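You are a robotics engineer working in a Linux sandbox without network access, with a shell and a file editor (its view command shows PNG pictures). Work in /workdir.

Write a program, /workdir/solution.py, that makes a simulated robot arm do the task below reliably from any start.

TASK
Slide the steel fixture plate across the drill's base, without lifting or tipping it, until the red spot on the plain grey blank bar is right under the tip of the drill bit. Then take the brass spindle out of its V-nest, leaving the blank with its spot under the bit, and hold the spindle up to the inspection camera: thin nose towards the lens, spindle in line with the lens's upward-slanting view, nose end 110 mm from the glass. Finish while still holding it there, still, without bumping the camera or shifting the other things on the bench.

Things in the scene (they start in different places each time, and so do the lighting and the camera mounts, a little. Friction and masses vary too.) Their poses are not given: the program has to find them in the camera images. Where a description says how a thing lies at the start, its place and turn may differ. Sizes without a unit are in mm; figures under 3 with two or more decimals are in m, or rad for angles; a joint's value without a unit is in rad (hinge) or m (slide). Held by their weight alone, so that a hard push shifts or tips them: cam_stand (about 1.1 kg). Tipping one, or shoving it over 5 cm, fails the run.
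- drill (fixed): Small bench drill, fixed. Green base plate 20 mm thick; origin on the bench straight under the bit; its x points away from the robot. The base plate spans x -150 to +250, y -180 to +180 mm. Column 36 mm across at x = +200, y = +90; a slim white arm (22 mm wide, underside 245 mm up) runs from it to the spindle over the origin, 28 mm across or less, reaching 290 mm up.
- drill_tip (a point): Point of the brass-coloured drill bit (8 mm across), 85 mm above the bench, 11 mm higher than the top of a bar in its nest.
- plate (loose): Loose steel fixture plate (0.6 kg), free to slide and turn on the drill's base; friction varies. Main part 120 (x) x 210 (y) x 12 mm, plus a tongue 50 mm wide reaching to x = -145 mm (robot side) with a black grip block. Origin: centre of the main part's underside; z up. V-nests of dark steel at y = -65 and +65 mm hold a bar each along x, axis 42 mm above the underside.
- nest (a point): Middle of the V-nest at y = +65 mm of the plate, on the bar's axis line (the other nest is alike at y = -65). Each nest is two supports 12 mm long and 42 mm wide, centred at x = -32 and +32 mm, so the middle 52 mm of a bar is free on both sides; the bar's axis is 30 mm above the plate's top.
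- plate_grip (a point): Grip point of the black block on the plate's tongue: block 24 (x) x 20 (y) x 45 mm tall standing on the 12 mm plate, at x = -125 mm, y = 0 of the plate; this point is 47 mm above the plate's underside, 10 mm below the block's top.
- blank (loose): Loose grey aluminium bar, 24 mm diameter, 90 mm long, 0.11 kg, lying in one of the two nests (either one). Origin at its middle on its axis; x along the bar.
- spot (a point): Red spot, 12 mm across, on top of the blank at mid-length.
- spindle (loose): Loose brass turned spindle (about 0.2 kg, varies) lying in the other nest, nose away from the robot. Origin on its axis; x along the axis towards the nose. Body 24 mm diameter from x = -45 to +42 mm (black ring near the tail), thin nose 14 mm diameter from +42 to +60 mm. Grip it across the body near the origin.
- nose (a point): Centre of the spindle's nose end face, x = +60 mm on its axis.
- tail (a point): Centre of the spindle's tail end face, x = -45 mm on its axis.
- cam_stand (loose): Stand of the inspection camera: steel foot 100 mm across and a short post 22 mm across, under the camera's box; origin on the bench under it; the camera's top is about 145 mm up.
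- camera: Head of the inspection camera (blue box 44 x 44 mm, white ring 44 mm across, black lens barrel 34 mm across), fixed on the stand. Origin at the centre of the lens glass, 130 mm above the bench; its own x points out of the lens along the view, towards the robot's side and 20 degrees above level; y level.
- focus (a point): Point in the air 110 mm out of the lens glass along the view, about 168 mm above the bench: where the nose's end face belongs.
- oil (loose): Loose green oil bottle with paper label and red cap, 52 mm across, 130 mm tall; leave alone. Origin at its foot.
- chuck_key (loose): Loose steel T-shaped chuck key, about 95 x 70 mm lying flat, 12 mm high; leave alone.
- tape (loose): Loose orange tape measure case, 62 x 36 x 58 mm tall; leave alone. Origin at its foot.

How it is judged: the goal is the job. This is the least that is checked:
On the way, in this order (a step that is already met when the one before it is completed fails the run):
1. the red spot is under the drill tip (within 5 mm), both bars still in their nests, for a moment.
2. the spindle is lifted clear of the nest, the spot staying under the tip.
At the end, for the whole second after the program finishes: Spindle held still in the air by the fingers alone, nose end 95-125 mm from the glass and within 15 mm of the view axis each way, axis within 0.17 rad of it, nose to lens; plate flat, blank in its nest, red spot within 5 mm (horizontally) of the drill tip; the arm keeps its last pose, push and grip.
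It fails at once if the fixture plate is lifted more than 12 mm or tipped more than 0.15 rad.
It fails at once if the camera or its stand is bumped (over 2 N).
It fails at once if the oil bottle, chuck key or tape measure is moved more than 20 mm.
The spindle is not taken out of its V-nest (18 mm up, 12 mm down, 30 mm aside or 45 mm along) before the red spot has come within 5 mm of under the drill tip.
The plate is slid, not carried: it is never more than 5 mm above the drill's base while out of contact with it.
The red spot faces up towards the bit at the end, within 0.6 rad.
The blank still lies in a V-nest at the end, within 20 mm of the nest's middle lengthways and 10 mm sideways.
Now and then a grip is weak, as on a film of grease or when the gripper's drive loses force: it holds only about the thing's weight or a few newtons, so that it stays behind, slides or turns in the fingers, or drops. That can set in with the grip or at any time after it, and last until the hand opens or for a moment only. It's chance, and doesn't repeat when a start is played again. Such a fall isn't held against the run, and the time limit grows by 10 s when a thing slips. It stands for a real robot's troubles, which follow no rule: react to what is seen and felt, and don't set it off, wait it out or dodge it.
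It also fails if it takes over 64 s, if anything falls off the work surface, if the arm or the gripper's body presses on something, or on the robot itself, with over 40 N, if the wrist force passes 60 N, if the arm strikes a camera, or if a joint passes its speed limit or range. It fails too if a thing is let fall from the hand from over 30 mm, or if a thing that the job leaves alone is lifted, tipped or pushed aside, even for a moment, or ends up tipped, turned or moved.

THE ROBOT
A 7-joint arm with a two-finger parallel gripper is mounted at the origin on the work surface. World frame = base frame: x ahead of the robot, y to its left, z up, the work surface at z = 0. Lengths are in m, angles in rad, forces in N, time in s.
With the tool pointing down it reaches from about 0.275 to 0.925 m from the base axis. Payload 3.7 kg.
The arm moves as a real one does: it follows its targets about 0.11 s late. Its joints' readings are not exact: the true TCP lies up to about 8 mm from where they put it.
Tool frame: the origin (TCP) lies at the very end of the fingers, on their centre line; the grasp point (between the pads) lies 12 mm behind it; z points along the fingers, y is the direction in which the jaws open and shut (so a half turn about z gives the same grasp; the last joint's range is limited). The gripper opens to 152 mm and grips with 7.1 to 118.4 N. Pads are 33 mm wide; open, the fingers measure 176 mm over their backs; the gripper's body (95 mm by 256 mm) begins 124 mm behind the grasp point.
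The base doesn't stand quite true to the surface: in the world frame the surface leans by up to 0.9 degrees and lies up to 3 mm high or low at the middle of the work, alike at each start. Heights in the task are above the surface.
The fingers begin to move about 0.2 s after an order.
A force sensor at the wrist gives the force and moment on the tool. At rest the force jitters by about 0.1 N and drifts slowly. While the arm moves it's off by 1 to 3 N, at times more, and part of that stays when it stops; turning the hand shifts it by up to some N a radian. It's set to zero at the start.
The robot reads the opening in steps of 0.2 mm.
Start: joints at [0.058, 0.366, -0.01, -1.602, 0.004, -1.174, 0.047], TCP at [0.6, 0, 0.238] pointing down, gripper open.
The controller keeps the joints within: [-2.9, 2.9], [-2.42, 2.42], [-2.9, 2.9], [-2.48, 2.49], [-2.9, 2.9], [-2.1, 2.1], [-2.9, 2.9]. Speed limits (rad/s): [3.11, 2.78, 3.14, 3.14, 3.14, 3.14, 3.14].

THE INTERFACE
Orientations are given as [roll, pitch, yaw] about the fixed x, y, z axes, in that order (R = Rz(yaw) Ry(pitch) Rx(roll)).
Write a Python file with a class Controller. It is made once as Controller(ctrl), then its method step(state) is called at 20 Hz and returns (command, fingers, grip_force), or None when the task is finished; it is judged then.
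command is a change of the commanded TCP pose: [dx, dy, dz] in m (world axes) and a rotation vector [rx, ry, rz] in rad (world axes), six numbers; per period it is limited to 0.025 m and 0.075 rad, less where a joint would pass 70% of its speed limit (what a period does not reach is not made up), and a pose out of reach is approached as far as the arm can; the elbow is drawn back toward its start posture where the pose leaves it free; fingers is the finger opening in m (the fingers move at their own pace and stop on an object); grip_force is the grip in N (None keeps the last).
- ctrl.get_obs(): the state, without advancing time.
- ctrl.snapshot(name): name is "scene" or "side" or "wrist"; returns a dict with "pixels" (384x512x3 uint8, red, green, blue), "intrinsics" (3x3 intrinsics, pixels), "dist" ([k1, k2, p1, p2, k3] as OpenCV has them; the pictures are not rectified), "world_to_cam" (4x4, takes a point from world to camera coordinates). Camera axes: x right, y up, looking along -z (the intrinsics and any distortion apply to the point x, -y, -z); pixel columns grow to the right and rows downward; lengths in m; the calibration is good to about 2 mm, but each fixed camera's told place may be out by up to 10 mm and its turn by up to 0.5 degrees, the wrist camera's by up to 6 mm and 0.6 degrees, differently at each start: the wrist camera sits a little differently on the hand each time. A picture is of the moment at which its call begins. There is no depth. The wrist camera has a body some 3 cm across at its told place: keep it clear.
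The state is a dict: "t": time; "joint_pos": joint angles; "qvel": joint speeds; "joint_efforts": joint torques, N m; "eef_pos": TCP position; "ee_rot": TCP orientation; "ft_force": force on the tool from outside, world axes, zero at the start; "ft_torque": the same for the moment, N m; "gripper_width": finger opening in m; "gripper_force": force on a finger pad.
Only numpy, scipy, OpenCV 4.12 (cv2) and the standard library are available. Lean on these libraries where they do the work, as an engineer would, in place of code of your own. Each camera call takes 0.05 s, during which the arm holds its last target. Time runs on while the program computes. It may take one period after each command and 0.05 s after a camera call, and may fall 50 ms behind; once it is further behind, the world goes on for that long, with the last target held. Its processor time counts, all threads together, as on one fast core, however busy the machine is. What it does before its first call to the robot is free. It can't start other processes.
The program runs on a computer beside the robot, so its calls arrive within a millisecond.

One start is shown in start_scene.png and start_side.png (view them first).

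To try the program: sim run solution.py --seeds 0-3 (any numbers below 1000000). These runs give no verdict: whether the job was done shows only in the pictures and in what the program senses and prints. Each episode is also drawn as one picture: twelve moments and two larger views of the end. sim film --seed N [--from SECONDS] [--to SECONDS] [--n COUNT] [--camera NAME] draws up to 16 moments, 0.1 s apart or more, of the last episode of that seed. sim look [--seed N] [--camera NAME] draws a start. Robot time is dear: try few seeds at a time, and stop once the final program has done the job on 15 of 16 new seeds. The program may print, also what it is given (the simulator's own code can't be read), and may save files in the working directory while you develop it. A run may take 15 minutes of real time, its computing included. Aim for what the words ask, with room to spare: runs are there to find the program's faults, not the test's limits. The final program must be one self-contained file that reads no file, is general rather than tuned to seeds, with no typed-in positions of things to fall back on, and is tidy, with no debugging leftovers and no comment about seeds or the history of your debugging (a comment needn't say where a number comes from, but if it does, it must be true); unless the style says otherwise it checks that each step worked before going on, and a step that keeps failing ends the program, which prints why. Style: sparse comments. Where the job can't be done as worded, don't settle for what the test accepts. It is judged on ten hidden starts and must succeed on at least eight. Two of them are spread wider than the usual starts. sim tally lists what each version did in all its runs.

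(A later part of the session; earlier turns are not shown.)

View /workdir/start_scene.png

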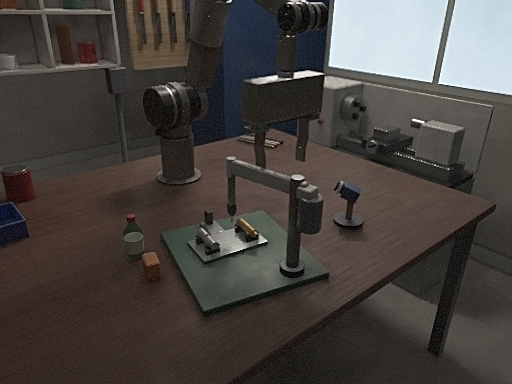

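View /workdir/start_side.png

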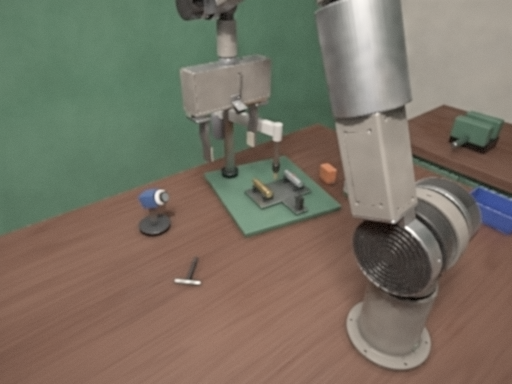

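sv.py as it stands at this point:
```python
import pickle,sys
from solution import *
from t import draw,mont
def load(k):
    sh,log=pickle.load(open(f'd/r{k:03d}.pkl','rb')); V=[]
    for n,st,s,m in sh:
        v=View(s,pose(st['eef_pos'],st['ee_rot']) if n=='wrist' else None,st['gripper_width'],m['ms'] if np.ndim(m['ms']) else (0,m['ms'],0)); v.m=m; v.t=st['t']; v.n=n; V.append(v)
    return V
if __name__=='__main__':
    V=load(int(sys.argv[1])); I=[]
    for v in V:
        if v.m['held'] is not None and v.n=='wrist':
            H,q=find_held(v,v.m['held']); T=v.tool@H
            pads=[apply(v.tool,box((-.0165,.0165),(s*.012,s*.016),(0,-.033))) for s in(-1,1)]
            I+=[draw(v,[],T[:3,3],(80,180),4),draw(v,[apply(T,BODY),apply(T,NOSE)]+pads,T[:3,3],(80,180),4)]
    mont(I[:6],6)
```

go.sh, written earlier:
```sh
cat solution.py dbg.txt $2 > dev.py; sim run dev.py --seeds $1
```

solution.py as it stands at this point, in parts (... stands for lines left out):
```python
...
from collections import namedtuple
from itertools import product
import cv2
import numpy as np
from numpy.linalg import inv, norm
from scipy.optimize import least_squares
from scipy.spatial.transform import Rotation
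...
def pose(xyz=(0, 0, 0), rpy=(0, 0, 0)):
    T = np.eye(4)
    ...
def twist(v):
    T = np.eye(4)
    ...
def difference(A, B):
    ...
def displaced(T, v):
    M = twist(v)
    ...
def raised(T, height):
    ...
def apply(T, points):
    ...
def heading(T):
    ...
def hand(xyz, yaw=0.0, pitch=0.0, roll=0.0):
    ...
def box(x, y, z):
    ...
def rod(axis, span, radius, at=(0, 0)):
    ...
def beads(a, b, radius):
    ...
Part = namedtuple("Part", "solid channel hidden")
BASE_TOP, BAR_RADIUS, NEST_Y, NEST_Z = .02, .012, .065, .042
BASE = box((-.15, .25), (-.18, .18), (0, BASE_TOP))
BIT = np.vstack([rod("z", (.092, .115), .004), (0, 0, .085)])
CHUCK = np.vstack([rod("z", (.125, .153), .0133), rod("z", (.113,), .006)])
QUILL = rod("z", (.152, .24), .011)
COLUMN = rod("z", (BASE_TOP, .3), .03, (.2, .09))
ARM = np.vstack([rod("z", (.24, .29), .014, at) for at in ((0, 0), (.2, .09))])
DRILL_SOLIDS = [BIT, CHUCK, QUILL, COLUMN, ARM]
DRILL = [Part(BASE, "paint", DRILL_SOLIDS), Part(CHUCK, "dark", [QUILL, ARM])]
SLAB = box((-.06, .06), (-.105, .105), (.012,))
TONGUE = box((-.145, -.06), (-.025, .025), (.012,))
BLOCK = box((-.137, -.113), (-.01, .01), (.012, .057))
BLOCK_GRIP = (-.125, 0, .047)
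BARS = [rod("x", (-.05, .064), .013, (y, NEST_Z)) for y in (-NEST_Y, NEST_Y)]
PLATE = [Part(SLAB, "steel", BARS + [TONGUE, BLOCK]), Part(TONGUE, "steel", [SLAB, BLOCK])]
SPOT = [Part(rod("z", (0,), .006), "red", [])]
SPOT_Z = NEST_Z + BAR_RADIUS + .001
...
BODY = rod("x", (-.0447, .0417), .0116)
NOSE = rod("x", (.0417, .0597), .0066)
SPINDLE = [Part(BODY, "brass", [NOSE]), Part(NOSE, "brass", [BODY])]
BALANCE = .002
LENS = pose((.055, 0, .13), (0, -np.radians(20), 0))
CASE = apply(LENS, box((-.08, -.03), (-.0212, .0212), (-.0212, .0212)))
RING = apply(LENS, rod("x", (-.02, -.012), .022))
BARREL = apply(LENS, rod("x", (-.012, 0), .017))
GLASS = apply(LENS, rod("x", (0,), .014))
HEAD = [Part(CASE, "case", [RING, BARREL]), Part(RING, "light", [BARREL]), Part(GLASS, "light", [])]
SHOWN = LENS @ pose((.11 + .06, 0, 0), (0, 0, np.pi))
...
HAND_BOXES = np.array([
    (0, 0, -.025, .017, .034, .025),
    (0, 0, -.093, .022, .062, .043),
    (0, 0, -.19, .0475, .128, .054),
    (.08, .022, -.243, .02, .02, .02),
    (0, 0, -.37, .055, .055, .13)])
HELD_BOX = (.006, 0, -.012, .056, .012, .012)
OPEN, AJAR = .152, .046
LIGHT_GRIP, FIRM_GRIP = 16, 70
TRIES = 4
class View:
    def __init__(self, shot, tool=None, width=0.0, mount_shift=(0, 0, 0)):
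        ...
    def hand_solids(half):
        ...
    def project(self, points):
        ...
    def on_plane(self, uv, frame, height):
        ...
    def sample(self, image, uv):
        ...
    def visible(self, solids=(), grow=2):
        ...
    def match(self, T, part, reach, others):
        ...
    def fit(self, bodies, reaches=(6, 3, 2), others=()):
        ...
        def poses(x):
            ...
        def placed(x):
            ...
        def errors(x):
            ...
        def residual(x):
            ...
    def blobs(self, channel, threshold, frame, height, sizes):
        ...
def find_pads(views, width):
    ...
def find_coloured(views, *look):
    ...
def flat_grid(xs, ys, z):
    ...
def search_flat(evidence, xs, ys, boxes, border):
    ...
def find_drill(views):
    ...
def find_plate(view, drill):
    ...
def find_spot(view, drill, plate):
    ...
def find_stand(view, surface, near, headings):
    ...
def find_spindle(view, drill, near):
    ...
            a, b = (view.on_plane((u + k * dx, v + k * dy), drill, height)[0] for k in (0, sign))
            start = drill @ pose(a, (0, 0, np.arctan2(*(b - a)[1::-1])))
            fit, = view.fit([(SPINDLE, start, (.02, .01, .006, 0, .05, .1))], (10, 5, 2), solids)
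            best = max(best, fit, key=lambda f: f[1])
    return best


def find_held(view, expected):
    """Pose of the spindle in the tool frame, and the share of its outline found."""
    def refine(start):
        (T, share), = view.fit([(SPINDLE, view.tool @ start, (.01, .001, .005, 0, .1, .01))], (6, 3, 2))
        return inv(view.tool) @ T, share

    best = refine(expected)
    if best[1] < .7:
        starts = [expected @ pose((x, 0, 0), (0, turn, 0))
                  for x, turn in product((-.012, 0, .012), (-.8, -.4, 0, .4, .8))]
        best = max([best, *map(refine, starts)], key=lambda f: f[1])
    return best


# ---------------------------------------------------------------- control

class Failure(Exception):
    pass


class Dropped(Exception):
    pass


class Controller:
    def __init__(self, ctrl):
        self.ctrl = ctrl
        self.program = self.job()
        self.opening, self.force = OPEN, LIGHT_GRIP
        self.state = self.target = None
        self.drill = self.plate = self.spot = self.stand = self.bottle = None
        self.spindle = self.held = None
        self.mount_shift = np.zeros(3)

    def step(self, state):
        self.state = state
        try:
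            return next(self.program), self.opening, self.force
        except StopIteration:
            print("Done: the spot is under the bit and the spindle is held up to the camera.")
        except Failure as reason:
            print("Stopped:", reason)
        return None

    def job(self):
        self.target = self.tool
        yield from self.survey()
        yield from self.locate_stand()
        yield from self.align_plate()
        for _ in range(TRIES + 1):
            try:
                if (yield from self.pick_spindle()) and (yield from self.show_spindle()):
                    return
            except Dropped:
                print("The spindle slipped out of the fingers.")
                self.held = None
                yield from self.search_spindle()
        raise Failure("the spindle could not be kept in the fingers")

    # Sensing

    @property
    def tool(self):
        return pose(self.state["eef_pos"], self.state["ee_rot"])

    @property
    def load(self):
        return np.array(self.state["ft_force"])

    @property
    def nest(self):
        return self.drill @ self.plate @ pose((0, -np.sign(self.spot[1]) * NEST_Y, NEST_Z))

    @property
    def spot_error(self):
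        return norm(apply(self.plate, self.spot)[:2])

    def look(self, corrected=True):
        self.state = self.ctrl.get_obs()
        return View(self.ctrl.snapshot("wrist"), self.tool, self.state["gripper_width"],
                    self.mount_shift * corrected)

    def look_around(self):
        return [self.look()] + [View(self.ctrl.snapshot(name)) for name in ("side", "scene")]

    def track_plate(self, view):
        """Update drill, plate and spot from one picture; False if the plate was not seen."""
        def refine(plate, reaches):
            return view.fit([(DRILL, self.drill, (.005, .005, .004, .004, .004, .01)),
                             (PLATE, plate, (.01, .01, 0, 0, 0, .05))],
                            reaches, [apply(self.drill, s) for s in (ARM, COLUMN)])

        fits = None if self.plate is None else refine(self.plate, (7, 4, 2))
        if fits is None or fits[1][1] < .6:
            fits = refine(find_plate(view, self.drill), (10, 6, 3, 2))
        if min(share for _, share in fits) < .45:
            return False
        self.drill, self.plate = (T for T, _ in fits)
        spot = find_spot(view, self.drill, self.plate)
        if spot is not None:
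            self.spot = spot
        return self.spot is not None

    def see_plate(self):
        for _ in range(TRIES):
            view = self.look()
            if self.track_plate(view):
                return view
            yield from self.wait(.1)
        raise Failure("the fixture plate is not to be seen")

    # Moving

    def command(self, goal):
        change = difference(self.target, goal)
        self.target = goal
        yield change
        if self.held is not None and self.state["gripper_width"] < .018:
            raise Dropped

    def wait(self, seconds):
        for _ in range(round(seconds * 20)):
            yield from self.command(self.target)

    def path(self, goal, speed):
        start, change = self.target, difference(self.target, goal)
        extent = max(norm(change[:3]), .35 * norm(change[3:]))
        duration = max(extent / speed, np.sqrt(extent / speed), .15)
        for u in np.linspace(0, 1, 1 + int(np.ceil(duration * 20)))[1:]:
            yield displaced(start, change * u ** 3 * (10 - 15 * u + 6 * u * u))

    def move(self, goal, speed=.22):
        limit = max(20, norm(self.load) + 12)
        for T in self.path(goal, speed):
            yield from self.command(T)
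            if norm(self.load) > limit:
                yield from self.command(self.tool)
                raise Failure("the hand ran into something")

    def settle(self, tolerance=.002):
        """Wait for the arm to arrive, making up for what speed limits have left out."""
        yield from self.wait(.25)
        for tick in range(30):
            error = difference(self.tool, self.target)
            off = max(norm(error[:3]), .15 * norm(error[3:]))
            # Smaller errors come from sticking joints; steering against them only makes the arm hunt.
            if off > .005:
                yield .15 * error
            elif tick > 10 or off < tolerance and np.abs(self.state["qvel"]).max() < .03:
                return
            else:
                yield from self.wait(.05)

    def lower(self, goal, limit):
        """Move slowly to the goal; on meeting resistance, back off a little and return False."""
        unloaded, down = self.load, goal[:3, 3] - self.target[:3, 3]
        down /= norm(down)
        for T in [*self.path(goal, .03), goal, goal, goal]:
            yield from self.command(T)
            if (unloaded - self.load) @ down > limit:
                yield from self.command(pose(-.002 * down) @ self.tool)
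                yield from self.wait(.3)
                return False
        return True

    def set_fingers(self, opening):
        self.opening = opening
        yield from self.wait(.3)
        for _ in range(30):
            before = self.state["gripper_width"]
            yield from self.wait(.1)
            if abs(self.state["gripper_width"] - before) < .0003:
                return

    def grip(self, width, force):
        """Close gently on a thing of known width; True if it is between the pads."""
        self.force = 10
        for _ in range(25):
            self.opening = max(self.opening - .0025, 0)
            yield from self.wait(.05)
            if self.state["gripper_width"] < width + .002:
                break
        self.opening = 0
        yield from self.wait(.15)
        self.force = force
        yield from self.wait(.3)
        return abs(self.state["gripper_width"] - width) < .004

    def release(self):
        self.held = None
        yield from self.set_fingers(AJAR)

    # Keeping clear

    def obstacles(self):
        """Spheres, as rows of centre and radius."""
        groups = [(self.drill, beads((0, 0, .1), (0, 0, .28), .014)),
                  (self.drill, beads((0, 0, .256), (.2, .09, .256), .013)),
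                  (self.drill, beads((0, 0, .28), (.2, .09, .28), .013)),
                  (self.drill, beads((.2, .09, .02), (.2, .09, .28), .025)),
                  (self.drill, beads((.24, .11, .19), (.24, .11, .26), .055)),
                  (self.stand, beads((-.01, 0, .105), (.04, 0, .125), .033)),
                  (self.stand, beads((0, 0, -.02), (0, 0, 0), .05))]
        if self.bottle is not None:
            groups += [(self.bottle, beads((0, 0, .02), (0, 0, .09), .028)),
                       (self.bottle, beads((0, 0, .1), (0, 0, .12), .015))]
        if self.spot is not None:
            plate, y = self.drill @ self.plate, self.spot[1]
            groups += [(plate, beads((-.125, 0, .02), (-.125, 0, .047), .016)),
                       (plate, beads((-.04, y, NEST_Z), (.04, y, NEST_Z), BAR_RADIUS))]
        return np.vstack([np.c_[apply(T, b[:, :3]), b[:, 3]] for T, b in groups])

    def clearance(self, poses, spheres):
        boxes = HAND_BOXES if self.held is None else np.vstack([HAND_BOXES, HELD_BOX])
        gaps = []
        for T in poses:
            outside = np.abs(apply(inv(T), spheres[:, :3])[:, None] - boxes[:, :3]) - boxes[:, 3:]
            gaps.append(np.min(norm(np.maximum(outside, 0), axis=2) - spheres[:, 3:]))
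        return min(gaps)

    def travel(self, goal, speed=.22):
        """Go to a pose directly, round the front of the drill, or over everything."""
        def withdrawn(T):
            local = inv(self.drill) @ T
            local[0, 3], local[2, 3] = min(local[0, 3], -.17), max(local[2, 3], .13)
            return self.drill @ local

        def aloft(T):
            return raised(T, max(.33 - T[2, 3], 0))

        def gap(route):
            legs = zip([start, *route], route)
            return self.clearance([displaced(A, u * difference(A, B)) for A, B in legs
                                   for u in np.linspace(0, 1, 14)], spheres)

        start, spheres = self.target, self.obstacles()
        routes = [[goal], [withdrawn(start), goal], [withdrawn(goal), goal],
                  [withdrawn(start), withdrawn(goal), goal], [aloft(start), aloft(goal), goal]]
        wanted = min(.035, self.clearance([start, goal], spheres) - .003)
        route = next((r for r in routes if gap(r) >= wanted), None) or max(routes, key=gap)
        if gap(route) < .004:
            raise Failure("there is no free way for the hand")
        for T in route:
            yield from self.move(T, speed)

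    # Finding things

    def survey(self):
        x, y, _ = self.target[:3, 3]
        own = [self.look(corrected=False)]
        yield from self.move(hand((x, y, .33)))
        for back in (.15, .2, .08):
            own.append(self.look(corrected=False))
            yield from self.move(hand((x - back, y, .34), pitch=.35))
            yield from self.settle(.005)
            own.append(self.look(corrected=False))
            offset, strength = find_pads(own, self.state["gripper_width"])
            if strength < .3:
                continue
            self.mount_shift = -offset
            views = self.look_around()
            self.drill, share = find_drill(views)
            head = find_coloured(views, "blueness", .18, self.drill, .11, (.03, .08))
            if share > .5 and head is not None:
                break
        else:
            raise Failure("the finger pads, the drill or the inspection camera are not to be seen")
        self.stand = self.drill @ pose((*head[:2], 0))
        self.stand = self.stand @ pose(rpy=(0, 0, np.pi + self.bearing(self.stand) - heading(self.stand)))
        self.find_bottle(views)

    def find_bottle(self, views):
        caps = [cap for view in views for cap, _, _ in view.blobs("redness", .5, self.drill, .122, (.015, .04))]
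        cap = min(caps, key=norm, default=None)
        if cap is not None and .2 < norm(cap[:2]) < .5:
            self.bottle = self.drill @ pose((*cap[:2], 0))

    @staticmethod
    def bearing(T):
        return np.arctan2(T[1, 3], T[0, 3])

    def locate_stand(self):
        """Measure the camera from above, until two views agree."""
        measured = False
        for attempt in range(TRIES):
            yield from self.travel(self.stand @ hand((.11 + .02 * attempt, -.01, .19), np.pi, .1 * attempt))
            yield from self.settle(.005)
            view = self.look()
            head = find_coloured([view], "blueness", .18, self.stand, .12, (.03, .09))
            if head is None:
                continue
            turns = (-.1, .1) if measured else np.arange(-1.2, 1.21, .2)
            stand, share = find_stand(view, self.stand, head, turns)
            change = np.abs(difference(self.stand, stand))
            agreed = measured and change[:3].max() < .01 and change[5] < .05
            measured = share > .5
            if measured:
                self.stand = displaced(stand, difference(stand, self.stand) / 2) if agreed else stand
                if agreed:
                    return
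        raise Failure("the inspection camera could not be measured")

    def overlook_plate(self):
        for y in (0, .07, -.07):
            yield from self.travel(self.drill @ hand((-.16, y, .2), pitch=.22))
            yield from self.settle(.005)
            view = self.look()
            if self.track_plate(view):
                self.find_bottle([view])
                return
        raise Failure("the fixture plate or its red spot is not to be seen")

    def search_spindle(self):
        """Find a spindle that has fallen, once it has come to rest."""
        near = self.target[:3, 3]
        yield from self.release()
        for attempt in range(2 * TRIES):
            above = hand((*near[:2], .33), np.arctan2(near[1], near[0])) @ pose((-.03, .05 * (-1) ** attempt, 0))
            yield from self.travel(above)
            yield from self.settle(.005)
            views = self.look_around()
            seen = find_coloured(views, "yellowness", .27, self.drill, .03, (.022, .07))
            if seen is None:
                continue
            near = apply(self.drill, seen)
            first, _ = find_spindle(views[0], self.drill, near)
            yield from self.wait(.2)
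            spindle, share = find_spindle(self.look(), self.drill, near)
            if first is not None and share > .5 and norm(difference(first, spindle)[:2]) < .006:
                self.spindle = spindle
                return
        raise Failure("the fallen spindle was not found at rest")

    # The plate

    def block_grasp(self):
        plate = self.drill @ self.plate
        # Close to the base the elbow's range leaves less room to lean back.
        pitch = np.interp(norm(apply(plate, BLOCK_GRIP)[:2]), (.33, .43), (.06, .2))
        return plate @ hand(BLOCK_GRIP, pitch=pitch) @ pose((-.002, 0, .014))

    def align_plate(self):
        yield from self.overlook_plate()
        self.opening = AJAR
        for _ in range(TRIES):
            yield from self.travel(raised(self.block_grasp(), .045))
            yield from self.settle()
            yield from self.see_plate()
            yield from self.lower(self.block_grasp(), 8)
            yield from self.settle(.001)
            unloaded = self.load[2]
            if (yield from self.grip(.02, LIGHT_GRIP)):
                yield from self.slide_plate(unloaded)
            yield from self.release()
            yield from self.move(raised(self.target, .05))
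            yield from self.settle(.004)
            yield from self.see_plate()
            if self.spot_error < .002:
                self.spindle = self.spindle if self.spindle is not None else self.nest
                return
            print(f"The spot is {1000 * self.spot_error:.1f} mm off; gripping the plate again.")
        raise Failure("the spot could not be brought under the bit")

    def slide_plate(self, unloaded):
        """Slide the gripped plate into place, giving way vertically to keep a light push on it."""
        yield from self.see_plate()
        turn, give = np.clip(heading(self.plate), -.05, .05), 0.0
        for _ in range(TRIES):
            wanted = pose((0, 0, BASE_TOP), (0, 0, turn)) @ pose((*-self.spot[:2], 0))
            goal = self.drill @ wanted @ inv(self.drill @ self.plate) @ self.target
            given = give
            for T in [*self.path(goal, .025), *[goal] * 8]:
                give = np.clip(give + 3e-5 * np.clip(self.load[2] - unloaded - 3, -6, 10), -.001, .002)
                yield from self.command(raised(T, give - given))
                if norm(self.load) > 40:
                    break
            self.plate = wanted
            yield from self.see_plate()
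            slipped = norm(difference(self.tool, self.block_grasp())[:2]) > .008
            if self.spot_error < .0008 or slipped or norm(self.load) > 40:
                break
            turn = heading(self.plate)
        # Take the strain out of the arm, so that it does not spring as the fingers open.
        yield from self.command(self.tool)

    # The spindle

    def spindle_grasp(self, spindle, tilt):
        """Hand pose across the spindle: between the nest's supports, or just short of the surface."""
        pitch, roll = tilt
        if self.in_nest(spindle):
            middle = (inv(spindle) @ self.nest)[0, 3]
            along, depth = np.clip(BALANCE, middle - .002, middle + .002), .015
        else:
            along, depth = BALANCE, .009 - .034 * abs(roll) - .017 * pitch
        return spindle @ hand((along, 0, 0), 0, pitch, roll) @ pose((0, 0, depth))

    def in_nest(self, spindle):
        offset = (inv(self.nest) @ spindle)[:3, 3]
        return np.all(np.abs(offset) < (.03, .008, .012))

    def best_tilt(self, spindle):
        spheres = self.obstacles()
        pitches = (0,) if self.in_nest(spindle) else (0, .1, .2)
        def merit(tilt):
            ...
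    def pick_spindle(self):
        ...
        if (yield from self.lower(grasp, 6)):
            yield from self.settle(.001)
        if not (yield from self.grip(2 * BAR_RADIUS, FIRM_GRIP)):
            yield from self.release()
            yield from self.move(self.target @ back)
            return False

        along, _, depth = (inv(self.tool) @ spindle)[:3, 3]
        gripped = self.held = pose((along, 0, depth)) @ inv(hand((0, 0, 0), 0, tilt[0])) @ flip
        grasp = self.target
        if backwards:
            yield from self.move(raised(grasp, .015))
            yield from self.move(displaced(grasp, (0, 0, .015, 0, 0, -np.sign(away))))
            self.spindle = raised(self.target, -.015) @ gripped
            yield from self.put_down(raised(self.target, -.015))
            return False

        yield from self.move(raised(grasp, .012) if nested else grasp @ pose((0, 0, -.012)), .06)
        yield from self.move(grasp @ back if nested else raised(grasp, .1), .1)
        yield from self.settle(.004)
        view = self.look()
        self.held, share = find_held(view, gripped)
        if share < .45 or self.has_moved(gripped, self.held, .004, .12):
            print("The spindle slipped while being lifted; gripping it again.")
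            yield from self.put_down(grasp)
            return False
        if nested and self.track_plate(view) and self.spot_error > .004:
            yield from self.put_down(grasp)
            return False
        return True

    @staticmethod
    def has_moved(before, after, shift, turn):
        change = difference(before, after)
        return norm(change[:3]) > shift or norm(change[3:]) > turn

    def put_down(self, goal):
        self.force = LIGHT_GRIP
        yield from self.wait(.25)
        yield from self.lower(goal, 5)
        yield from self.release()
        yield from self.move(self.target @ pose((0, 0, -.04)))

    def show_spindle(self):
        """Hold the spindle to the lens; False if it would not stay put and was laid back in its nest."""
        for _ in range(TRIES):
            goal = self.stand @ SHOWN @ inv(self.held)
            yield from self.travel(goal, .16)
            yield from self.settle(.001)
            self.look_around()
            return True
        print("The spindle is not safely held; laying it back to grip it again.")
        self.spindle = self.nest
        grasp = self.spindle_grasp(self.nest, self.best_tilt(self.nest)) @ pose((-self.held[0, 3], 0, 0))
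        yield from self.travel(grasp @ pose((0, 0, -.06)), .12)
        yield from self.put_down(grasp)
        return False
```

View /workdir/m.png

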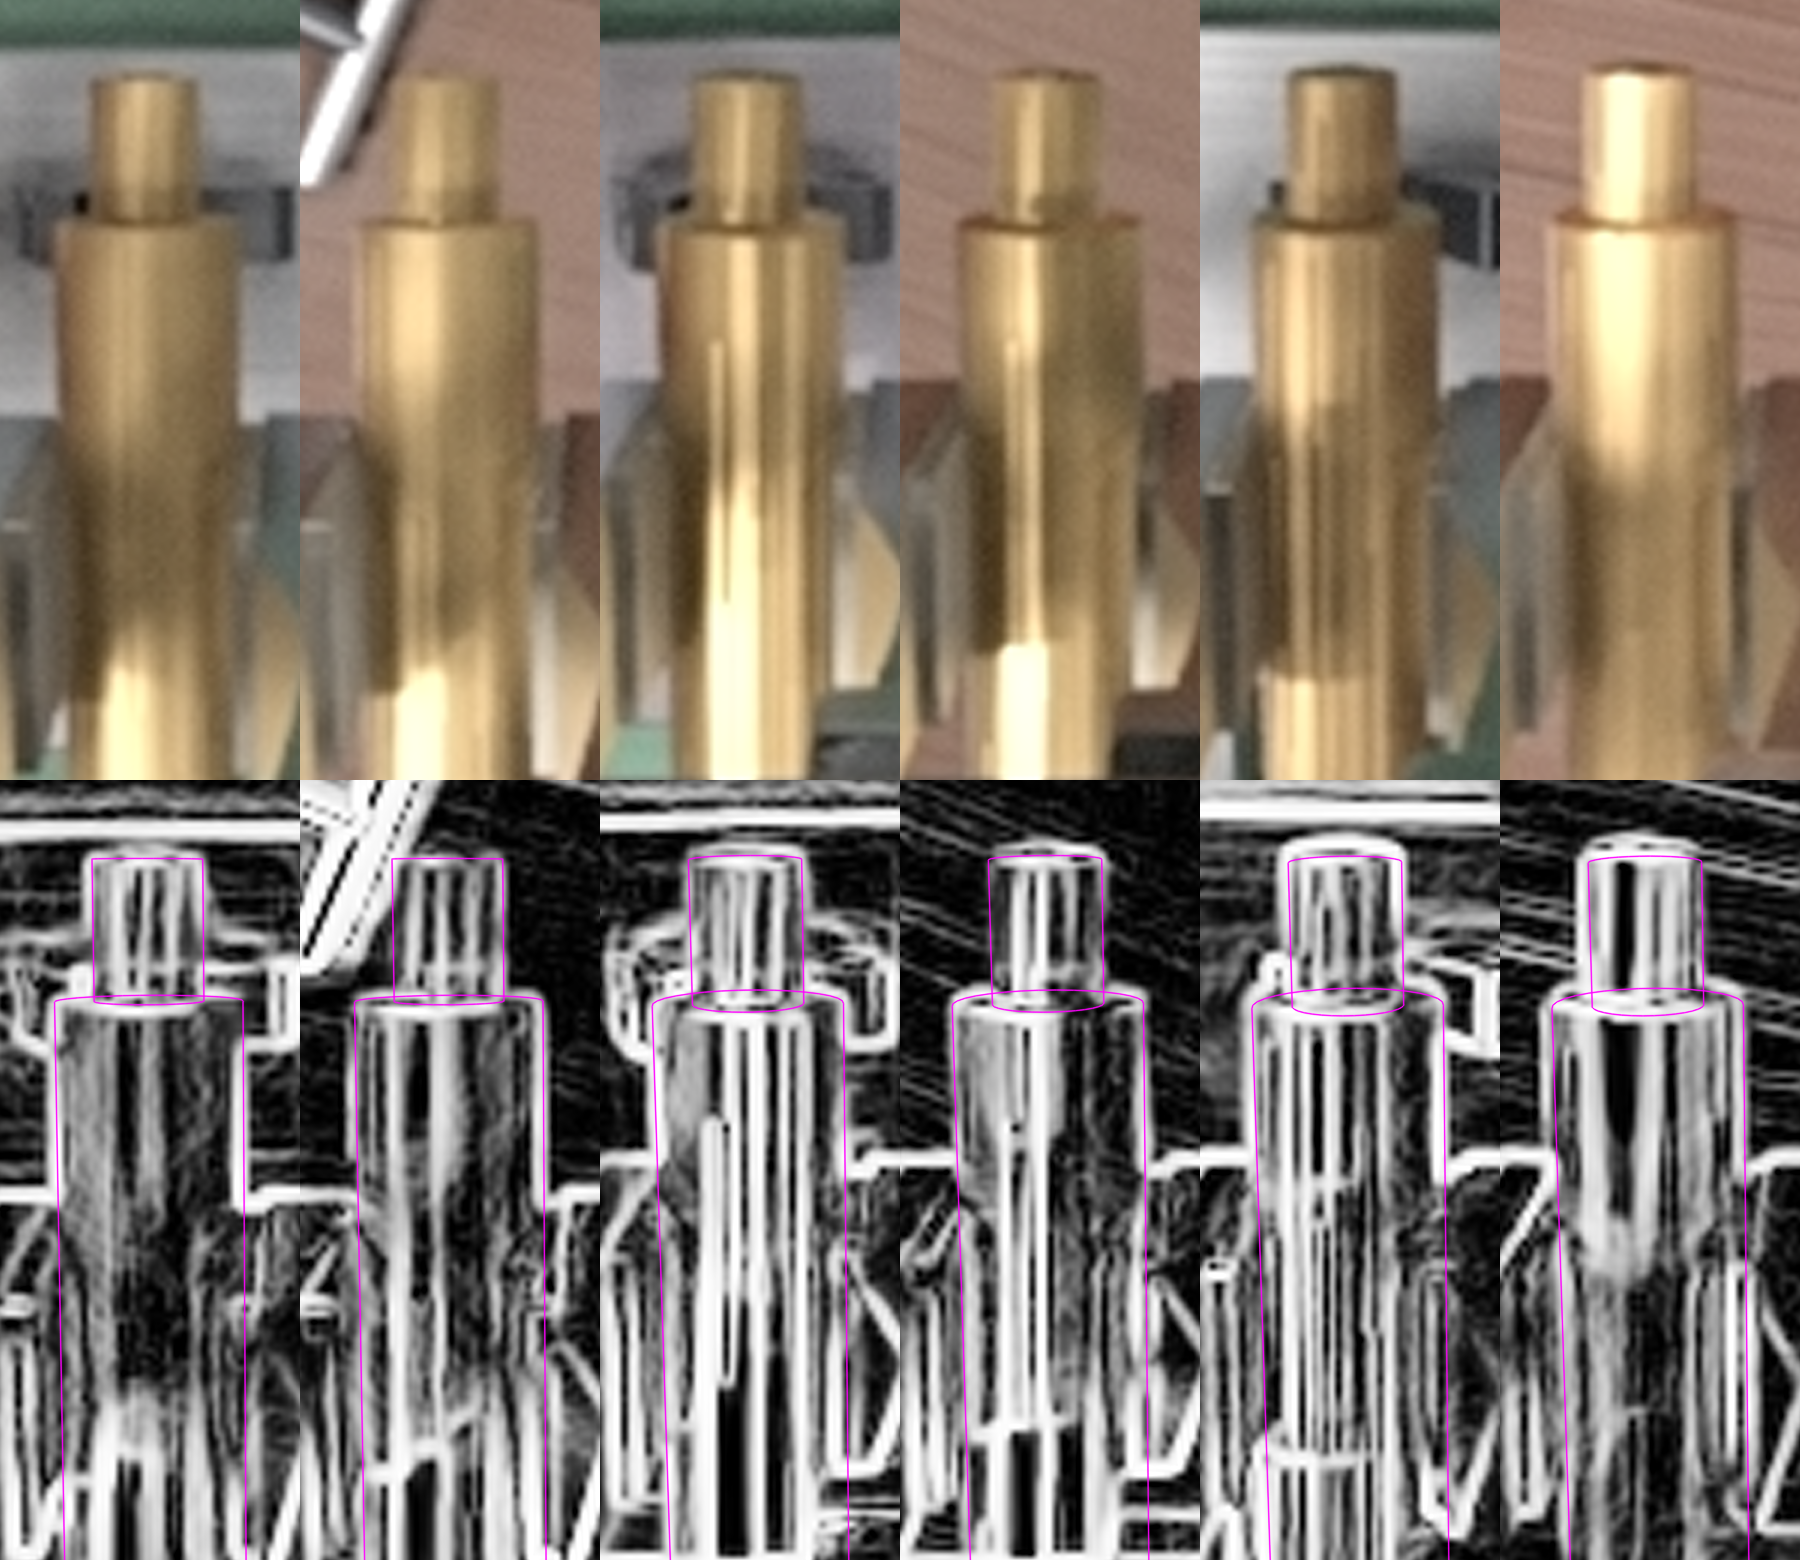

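```bash
cd /workdir; python3 - <<'E'
s=open('solution.py').read()
def rep(a,b):
    global s
    assert a in s,a
    s=s.replace(a,b)
def between(a,b,new):
    global s
    i=s.index(a); j=s.index(b,i) if b else len(s); s=s[:i]+new+s[j:]
between("def find_held(","# ---------------------------------------------------------------- control",'''def find_marks(view, held):
    """Where along its axis the held spindle's shoulder and nose end appear.

    Reflections make its sides unreliable. Sliding moves both marks, turning mainly the shoulder.
    """
    def edge(channel, middle, y, z):
        xs = middle + np.arange(-.012, .012, .0001)
        points = np.stack(np.broadcast_arrays(xs[:, None], y, z), -1)
        profile = view.sample(view.ch[channel], view.project(apply(view.tool @ held, points))).mean(1)
        return xs[8:-8][np.argmax(profile[:-16] - profile[16:])]

    a = np.linspace(-.7, .7, 15)
    return np.array([edge("light", .042, BAR_RADIUS * np.sin(a), BAR_RADIUS * np.cos(a)),
                     edge("brass", .06, .006 * a, 0)])


''')
rep("self.spindle = self.held = None","self.spindle = self.held = self.marks = None")
between("    def slide_plate(","    # The spindle",'''    def slide_plate(self, unloaded):
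        """Steer the spot towards the bit and open the fingers as it arrives.

        The joints stick when they stop or reverse, so the approach is made in one go.
        """
        yield from self.see_plate()
        # With the spindle on the left, this turn keeps the hand clear of the drill's arm.
        turn = np.clip(heading(self.plate), .1 if self.spot[1] < 0 else -.1, .2) - heading(self.plate)
        in_hand = gripped = inv(self.tool) @ self.drill @ self.plate
        speed, give, direction = 0.0, 0.0, None
        for tick in range(1, 300):
            plate = inv(self.drill) @ self.tool @ in_hand
            self.plate = pose((*plate[:2, 3], BASE_TOP), (0, 0, heading(plate)))
            if tick % 10 == 0 and self.spot_error > .003 and self.track_plate(self.look()):
                in_hand = inv(self.tool) @ self.drill @ self.plate
                if norm(apply(in_hand, BLOCK_GRIP) - apply(gripped, BLOCK_GRIP)) > .007:
                    print("The grip block is slipping in the fingers.")
                    return
            spot = apply(self.plate, self.spot)
            if direction is None or self.spot_error > .002:
                direction = -spot[:2] / self.spot_error
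            if -spot[:2] @ direction < .001 and abs(turn) < .01 or norm(self.load) > 40:
                return

            speed = min(speed + .003, .035, max(1.3 * self.spot_error - .002, .005))
            spin = np.clip(.2 * turn, -.25 * speed, .25 * speed)
            turn -= spin
            step = direction * speed / 20 * (self.spot_error > .012 or abs(turn) < .01)
            speed = max(speed, .02 * (abs(turn) >= .01 and tick > 6))
            # Give way vertically, keeping a light push on the plate.
            rise = np.clip(3e-5 * np.clip(self.load[2] - unloaded - 3, -6, 10), -.003 - give, .002 - give)
            give += rise
            motion = pose(spot + (*step, rise), (0, 0, spin)) @ pose(-spot)
            yield from self.command(self.drill @ motion @ inv(self.drill) @ self.target)

''')
rep('''            speed = min(speed + .003, .035, max(1.3 * self.spot_error - .002, .005))
            spin = np.clip(.2 * turn, -.25 * speed, .25 * speed)
''','''            speed = min(.003 * tick, .035, max(1.3 * self.spot_error - .002, .005))
            spin = np.clip(.25 * turn, *np.array([-1, 1]) * min(.001 * tick, .01))
''')
rep("            speed = max(speed, .02 * (abs(turn) >= .01 and tick > 6))\n","")
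rep("speed, give, direction = 0.0, 0.0, None","give, direction = 0.0, None")
between("        along, _, depth = (inv(self.tool)",None,'''        along, _, depth = (inv(self.tool) @ spindle)[:3, 3]
        self.held = pose((along, 0, depth)) @ inv(hand((0, 0, 0), 0, tilt[0])) @ flip
        grasp = self.target
        if backwards:
            turned = displaced(grasp, (0, 0, 0, 0, 0, -np.sign(away)))
            yield from self.move(raised(grasp, .015))
            yield from self.move(raised(turned, .015))
            yield from self.put_down(turned)
            return False

        self.marks = find_marks(self.look(), self.held)
        yield from self.move(raised(grasp, .012), .06)
        yield from self.move(grasp @ back if nested else raised(grasp, .045), .1)
        yield from self.settle(.004)
        view = self.look()
        if self.has_slipped(find_marks(view, self.held) - self.marks):
            print("The spindle slipped while being lifted; gripping it again.")
        elif nested and self.track_plate(view) and self.spot_error > .004:
            print("The plate has moved; laying the spindle back.")
        else:
            if not nested:
                yield from self.move(raised(grasp, .11))
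            return True
        yield from self.put_down(grasp)
        return False

    @staticmethod
    def has_slipped(shift):
        return np.any(np.abs(shift) > (.001, .0025))

    def put_down(self, goal):
        # A loose grip lets the spindle seat itself and limits the force.
        self.force = 8
        yield from self.wait(.25)
        yield from self.lower(goal, 9)
        self.spindle = self.tool @ self.held
        yield from self.release()
        yield from self.move(self.target @ pose((0, 0, -.04)))

    def show_spindle(self):
        """Hold the spindle to the lens; False if it would not stay put and was laid back in its nest."""
        for _ in range(TRIES):
            yield from self.travel(self.stand @ SHOWN @ inv(self.held), .16)
            yield from self.settle()
            first = find_marks(self.look(), self.held)
            yield from self.wait(.3)
            marks = find_marks(self.look(), self.held)
            shoulder, nose = marks - self.marks
            if not self.has_slipped((shoulder, nose)):
                return True
            if self.has_slipped(marks - first) or abs(shoulder - nose) > .001 or abs(nose) > .006:
                break
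            print("The spindle has slid a little along its axis; making up for it.")
            self.held = self.held @ pose((nose, 0, 0))
            self.marks = marks - nose
        print("The spindle has slipped in the fingers; laying it back to grip it again.")
        grasp = self.spindle_grasp(self.nest, self.best_tilt(self.nest))
        yield from self.travel(grasp @ pose((0, 0, -.06)), .14)
        yield from self.put_down(grasp)
        self.spindle = self.nest
        return False
''')
open('solution.py','w').write(s)
d=open('dbg.txt').read()
i=d.index("_fh=find_held");j=d.index("_fs=find_stand")
d=d[:i]+"_fm=find_marks\ndef find_marks(v,e):\n    r=_fm(v,e); print('   marks',(r*1e3).round(1),'held',e[:3,3]); return r\n"+d[j:]
open('dbg.txt','w').write(d)
E
python3 - <<'E'
from sv import *
for k in (1,4,5):
    V=[v for v in load(k) if v.n=='wrist' and v.m['held'] is not None]
    print([(find_marks(v,V[0].m['held'])*1e3).round(1).tolist() for v in V])
E
sh go.sh 7; sh go.sh 4
```

```text
[[41.8, 60.1], [41.8, 60.1], [41.8, 60.1], [41.7, 60.1], [41.7, 60.1], [41.7, 60.1]]
[[42.3, 60.1], [42.3, 60.1], [42.4, 60.1]]
[[43.0, 61.2], [43.2, 61.8], [43.2, 61.9]]
seed 7: ran (34.27 s, 0.27 s of it while the program computed)
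  peaks (forces smoothed over 0.04 s; joint_speed as a share of its limit): {'wrist_N': 28.56, 'joint_speed': 0.41}
  printed:
       stand [0.6491 0.2893 0.0043] -2.742 q 0.93
       stand [0.6483 0.2892 0.0019] -2.741 q 0.95
       8.8 plate True D [ 0.5813 -0.1875 -0.0008] -0.15 P [-0.0111  0.021 ] 0.095 spot [-18.5  86.3] seen
       10.0 plate True D [ 0.5825 -0.187  -0.0008] -0.15 P [-0.0115  0.0208] 0.098 spot [-18.6  86.3] seen
       13.2 plate True D [ 0.5828 -0.1867 -0.0011] -0.15 P [-0.0111  0.021 ] 0.100 spot [-19.1  86.4] seen
       13.7 plate True D [ 0.5828 -0.1866 -0.001 ] -0.15 P [-0.0113  0.0176] 0.102 spot [-19.4  83. ] seen
       14.3 plate True D [ 0.5827 -0.1866 -0.0009] -0.15 P [-0.0091  0.0018] 0.105 spot [-16.9  67.3] seen
       14.8 plate True D [ 0.5825 -0.1866 -0.001 ] -0.15 P [-0.0018 -0.0152] 0.107 spot [-10.1  50.1] seen
       15.4 plate True D [ 0.5824 -0.1868 -0.0015] -0.15 P [ 0.0021 -0.0321] 0.105 spot [-6.  33.1] seen
       15.9 plate True D [ 0.5822 -0.187  -0.0017] -0.15 P [ 0.0047 -0.0482] 0.103 spot [-3.2 16.9] seen
       16.5 plate True D [ 0.582  -0.187  -0.0018] -0.15 P [ 0.0067 -0.0564] 0.104 spot [-1.1  8.8] seen
       17.0 plate True D [ 0.582  -0.1871 -0.0018] -0.15 P [ 0.0072 -0.0602] 0.104 spot [-0.5  5. ] seen
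       19.3 plate True D [ 0.5817 -0.1872 -0.0014] -0.15 P [ 0.0075 -0.0652] 0.107 spot [-0.5  0.2] seen
       tilt [0.   0.25] gap 0.023 bottle [-0.0433 -0.2762]
       21.3 plate True D [ 0.5789 -0.1861 -0.001 ] -0.15 P [ 0.0081 -0.0655] 0.098 spot [-0.8 -0.2] seen
       marks [43.5 61.6] held [-0.0013  0.     -0.0156]
       marks [43.5 61.6] held [-0.0013  0.     -0.0156]
       25.6 plate True D [ 0.579  -0.1862 -0.0011] -0.15 P [ 0.008  -0.0654] 0.104 spot [-1.  0.] seen
       marks [43.8 61.6] held [-0.0013  0.     -0.0156]
       marks [43.7 61.5] held [-0.0013  0.     -0.0156]
    Done: the spot is under the bit and the spindle is held up to the camera.
       end t 32.8 log 6 ms [0.75 2.   3.25] Fmax {'align_plate': 30, 'pick_spindle': 7, 'show_spindle': 5} q4min -2.24 q6max -0.37
seed 7 drawn, picture: /workdir/pics/film_22_7.png
1 run
seed 4: ran (28.9 s, 0.3 s of it while the program computed)
  peaks (forces smoothed over 0.04 s; joint_speed as a share of its limit): {'wrist_N': 6.98, 'joint_speed': 0.51}
  printed:
       stand [0.6879 0.2627 0.0028] -2.962 q 0.99
       stand [0.6875 0.2631 0.0018] -2.961 q 0.97
       8.3 plate True D [ 0.6216 -0.1653 -0.0001] -0.15 P [ 0.0031 -0.0066] -0.101 spot [ -1.  -72.3] seen
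       9.6 plate True D [ 0.6227 -0.165   0.0002] -0.14 P [ 0.0026 -0.007 ] -0.094 spot [ -1.6 -72.4] seen
       12.7 plate True D [ 0.6231 -0.165   0.0002] -0.15 P [ 0.0029 -0.0062] -0.093 spot [ -1.  -72.1] seen
       13.2 plate True D [ 0.6233 -0.1651  0.0002] -0.15 P [ 0.0017 -0.0045] -0.084 spot [ -1.8 -70.5] seen
       13.8 plate True D [ 0.6231 -0.1651  0.0003] -0.15 P [-0.0042  0.0138] 0.029 spot [  0.2 -52.1] seen
       14.3 plate True D [ 0.6232 -0.165   0.0003] -0.15 P [-0.0073  0.0256] 0.076 spot [ -0.1 -40. ] seen
       14.8 plate True D [ 0.6232 -0.1651  0.0004] -0.15 P [-0.0087  0.0493] 0.099 spot [  0.5 -15.9] seen
       15.4 plate True D [ 0.6233 -0.1654  0.0003] -0.15 P [-0.0089  0.0561] 0.098 spot [ 0.5 -8.5] seen
       15.9 plate True D [ 0.6231 -0.1653  0.0003] -0.15 P [-0.0089  0.0588] 0.090 spot [-0.5 -6. ] seen
       16.5 plate True D [ 0.6232 -0.1652  0.0003] -0.15 P [-0.0096  0.0613] 0.090 spot [-1.2 -3.7] seen
       18.4 plate True D [ 0.6229 -0.1654  0.0001] -0.15 P [-0.0084  0.0651] 0.104 spot [1.2 0.2] seen
       tilt [ 0.  -0.3] gap 0.024 bottle [-0.1002 -0.2901]
       20.4 plate True D [ 0.6225 -0.1662  0.0019] -0.15 P [-0.0089  0.0648] 0.097 spot [-0. -0.] seen
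       marks [42.6 61.2] held [-0.0025  0.     -0.015 ]
       marks [42.8 61.2] held [-0.0025  0.     -0.015 ]
       24.8 plate True D [ 0.6228 -0.1661  0.002 ] -0.15 P [-0.009   0.0646] 0.099 spot [-0.2  0.1] seen
       marks [43.  60.8] held [-0.0025  0.     -0.015 ]
       marks [43.  61.1] held [-0.0025  0.     -0.015 ]
    Done: the spot is under the bit and the spindle is held up to the camera.
       end t 27.4 log 7 ms [-1.   0.5 -3. ] Fmax {'align_plate': 7, 'pick_spindle': 8, 'show_spindle': 4} q4min -2.20 q6max -0.37
seed 4 drawn, picture: /workdir/pics/film_23_4.png
1 run
```

```bash
cd /workdir; sed -i "s/if s.spot is not None: print/if s.spot is not None and not (r and s.opening==0): print/" dbg.txt; for s in 10 11 12 13 14 15; do sh go.sh $s; done
```

```text
seed 10: ran (34.22 s, 0.32 s of it while the program computed)
  peaks (forces smoothed over 0.04 s; joint_speed as a share of its limit): {'wrist_N': 34.61, 'joint_speed': 0.41}
  printed:
       stand [0.7275 0.295  0.0015] -2.984 q 0.99
       stand [0.7271 0.2955 0.0015] -2.983 q 0.98
       8.9 plate True D [ 0.5466 -0.1935 -0.0006] -0.33 P [-0.0013 -0.0205] 0.107 spot [-8.8 44.4] seen
       10.5 plate True D [ 0.5467 -0.1936 -0.0005] -0.32 P [-0.0017 -0.0209] 0.107 spot [-9.5 44.6] seen
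       18.5 plate True D [ 0.5465 -0.1938 -0.    ] -0.32 P [ 0.0076 -0.0654] 0.121 spot [-0.8 -0. ] seen
       tilt [0.   0.23] gap 0.019 bottle [-0.02   -0.2442]
       21.0 plate True D [ 0.5443 -0.1927 -0.0003] -0.33 P [ 0.008  -0.0655] 0.114 spot [-0.5 -0.4] seen
       marks [42.9 61.1] held [-0.0022  0.     -0.0157]
       marks [42.9 61.2] held [-0.0022  0.     -0.0157]
       marks [43.2 61.2] held [-0.0022  0.     -0.0157]
       marks [43.2 61.2] held [-0.0022  0.     -0.0157]
    Done: the spot is under the bit and the spindle is held up to the camera.
       end t 32.7 log 8 ms [ 2.75  5.   -0.75] Fmax {'align_plate': 35, 'pick_spindle': 10, 'show_spindle': 4} q4min -2.28 q6max -0.35
seed 10 drawn, picture: /workdir/pics/film_24_10.png
1 run
seed 11: ran (28.99 s, 0.34 s of it while the program computed)
  peaks (forces smoothed over 0.04 s; joint_speed as a share of its limit): {'wrist_N': 27.64, 'joint_speed': 0.41}
  printed:
       stand [ 0.6358  0.3951 -0.0001] -2.648 q 0.99
       stand [0.6352 0.3948 0.0008] -2.650 q 0.96
       9.0 plate True D [ 0.5828 -0.0532 -0.0014] -0.19 P [-0.018   0.0243] -0.111 spot [-22.6 -41.1] seen
       10.5 plate True D [ 0.5832 -0.0517 -0.0012] -0.19 P [-0.0184  0.0243] -0.108 spot [-23.  -41.4] seen
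       18.2 plate True D [ 0.583  -0.052  -0.0009] -0.19 P [-0.0093  0.0647] 0.100 spot [ 0.3 -0.5] seen
       tilt [ 0.  -0.3] gap 0.024 bottle [-0.057  -0.3783]
       20.2 plate True D [ 0.5821 -0.052   0.0013] -0.19 P [-0.0096  0.0645] 0.098 spot [-0.5 -1.1] seen
       marks [43.  60.8] held [-0.0025  0.     -0.0152]
       marks [42.9 60.9] held [-0.0025  0.     -0.0152]
       marks [43.1 60.6] held [-0.0025  0.     -0.0152]
       marks [43.1 60.8] held [-0.0025  0.     -0.0152]
    Done: the spot is under the bit and the spindle is held up to the camera.
       end t 27.5 log 9 ms [ 4.5 -2.  -1. ] Fmax {'align_plate': 28, 'pick_spindle': 6, 'show_spindle': 4} q4min -2.31 q6max -0.31
seed 11 drawn, picture: /workdir/pics/film_25_11.png
1 run
seed 12: ran (32.92 s, 0.32 s of it while the program computed)
  peaks (forces smoothed over 0.04 s; joint_speed as a share of its limit): {'wrist_N': 34.99, 'joint_speed': 0.41}
  printed:
       stand [ 0.6272  0.3885 -0.002 ] -2.924 q 0.91
       stand [ 0.6267  0.3885 -0.0007] -2.931 q 0.97
       9.2 plate True D [ 0.5545 -0.1452 -0.0005] -0.14 P [-0.0088 -0.0152] -0.115 spot [-1.5 50.3] seen
       10.5 plate True D [ 0.5552 -0.1451 -0.0007] -0.14 P [-0.0089 -0.0153] -0.116 spot [-1.3 49.9] seen
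       18.6 plate True D [ 0.5551 -0.1453 -0.0006] -0.14 P [-0.0078 -0.0651] -0.092 spot [-1.1  0.6] seen
       tilt [0.   0.23] gap 0.018 bottle [-0.0563 -0.2788]
       21.0 plate True D [ 0.5536 -0.1445  0.0002] -0.14 P [-0.0085 -0.0655] -0.094 spot [-1.4 -0.2] seen
       marks [43. 61.] held [ 0.0005  0.     -0.0158]
       marks [43.1 61. ] held [ 0.0005  0.     -0.0158]
       marks [43.  61.6] held [ 0.0005  0.     -0.0158]
       marks [43.  61.6] held [ 0.0005  0.     -0.0158]
    Done: the spot is under the bit and the spindle is held up to the camera.
       end t 31.4 log 10 ms [-2.   1.5  6. ] Fmax {'align_plate': 37, 'pick_spindle': 10, 'show_spindle': 4} q4min -2.31 q6max -0.32
seed 12 drawn, picture: /workdir/pics/film_26_12.png
1 run
seed 13: ran (27.51 s, 0.31 s of it while the program computed)
  peaks (forces smoothed over 0.04 s; joint_speed as a share of its limit): {'wrist_N': 31.07, 'joint_speed': 0.45}
  printed:
       stand [0.635  0.323  0.0012] -2.647 q 0.96
       stand [0.6348 0.3227 0.0004] -2.648 q 0.97
       8.4 plate True D [ 0.6165 -0.0262 -0.0005] 0.00 P [-0.0209  0.0249] -0.149 spot [-29.3 -39.7] seen
       9.8 plate True D [ 0.6161 -0.0251 -0.0008] 0.00 P [-0.021  0.025] -0.147 spot [-28.9 -40. ] seen
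       17.5 plate True D [ 0.616  -0.0252 -0.0007] 0.00 P [-0.0075  0.0665] 0.099 spot [1.1 1.6] seen
       tilt [ 0.   -0.22] gap 0.014 bottle [-0.1837 -0.3741]
       19.4 plate True D [ 0.6152 -0.0242  0.0018] 0.00 P [-0.0087  0.0656] 0.098 spot [0.8 1.3] seen
       marks [42.1 60.2] held [-0.0004  0.     -0.0146]
       marks [42.1 60.2] held [-0.0004  0.     -0.0146]
       marks [42.1 60.2] held [-0.0004  0.     -0.0146]
       marks [42.1 60.2] held [-0.0004  0.     -0.0146]
    Done: the spot is under the bit and the spindle is held up to the camera.
       end t 26.0 log 11 ms [-0.5  -2.75  4.5 ] Fmax {'align_plate': 31, 'pick_spindle': 4, 'show_spindle': 5} q4min -2.28 q6max -0.32
seed 13 drawn, picture: /workdir/pics/film_27_13.png
1 run
seed 14: ran (31.22 s, 0.37 s of it while the program computed)
  peaks (forces smoothed over 0.04 s; joint_speed as a share of its limit): {'wrist_N': 33.25, 'joint_speed': 0.41}
  printed:
       stand [0.6873 0.2609 0.0028] -2.572 q 0.98
       stand [0.6871 0.2604 0.0021] -2.572 q 0.97
       8.4 plate True D [ 0.5867 -0.0484 -0.0017] 0.06 P [0.0045 0.0027] 0.065 spot [-3.1 68.5] seen
       9.5 plate True D [ 0.5865 -0.0483 -0.0021] 0.06 P [0.0045 0.0027] 0.068 spot [-2.5 68.2] seen
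       18.1 plate True D [ 0.5865 -0.0477 -0.0021] 0.07 P [ 0.0074 -0.0658] 0.083 spot [-0.5 -0.2] seen
       tilt [0.   0.25] gap 0.023 bottle [-0.1196 -0.3117]
       20.1 plate True D [ 0.5841 -0.0477 -0.0013] 0.06 P [ 0.0075 -0.0657] 0.084 spot [-0.4 -0.4] seen
       marks [43.2 61. ] held [-0.0021  0.     -0.0155]
       marks [43.2 61.1] held [-0.0021  0.     -0.0155]
       marks [43.  61.1] held [-0.0021  0.     -0.0155]
       marks [43.  61.1] held [-0.0021  0.     -0.0155]
    Done: the spot is under the bit and the spindle is held up to the camera.
       end t 29.7 log 12 ms [ 1.75 -0.    2.5 ] Fmax {'align_plate': 35, 'pick_spindle': 10, 'show_spindle': 4} q4min -2.25 q6max -0.37
seed 14 drawn, picture: /workdir/pics/film_28_14.png
1 run
seed 15: ran (30.55 s, 0.3 s of it while the program computed)
  peaks (forces smoothed over 0.04 s; joint_speed as a share of its limit): {'wrist_N': 29.03, 'joint_speed': 0.51}
  printed:
       stand [0.6403 0.2468 0.0013] -2.790 q 0.99
       stand [0.6397 0.2468 0.0014] -2.793 q 0.98
       8.2 plate True D [ 0.5392 -0.1235 -0.0027] -0.32 P [ 0.0013 -0.0196] -0.044 spot [ 5.9 46.1] seen
       9.8 plate True D [ 0.5403 -0.1232 -0.0025] -0.32 P [ 0.0012 -0.0202] -0.043 spot [ 6.1 45.7] seen
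       17.4 plate True D [ 0.54   -0.1238 -0.0035] -0.32 P [-0.0048 -0.0644] -0.035 spot [-0.3  1. ] seen
       tilt [0.   0.23] gap 0.018 bottle [ 0.0462 -0.2524]
       19.9 plate True D [ 0.5373 -0.1221 -0.0012] -0.32 P [-0.0048 -0.0652] -0.034 spot [-0.2  0.2] seen
       marks [44.  61.9] held [-0.0024  0.     -0.0144]
       marks [44.  61.9] held [-0.0024  0.     -0.0144]
       marks [43.7 61.2] held [-0.0024  0.     -0.0144]
       marks [43.6 61.4] held [-0.0024  0.     -0.0144]
    Done: the spot is under the bit and the spindle is held up to the camera.
       end t 29.1 log 13 ms [-0.   6.5  5.5] Fmax {'align_plate': 30, 'pick_spindle': 4, 'show_spindle': 5} q4min -2.36 q6max -0.30
seed 15 drawn, picture: /workdir/pics/film_29_15.png
1 run
```

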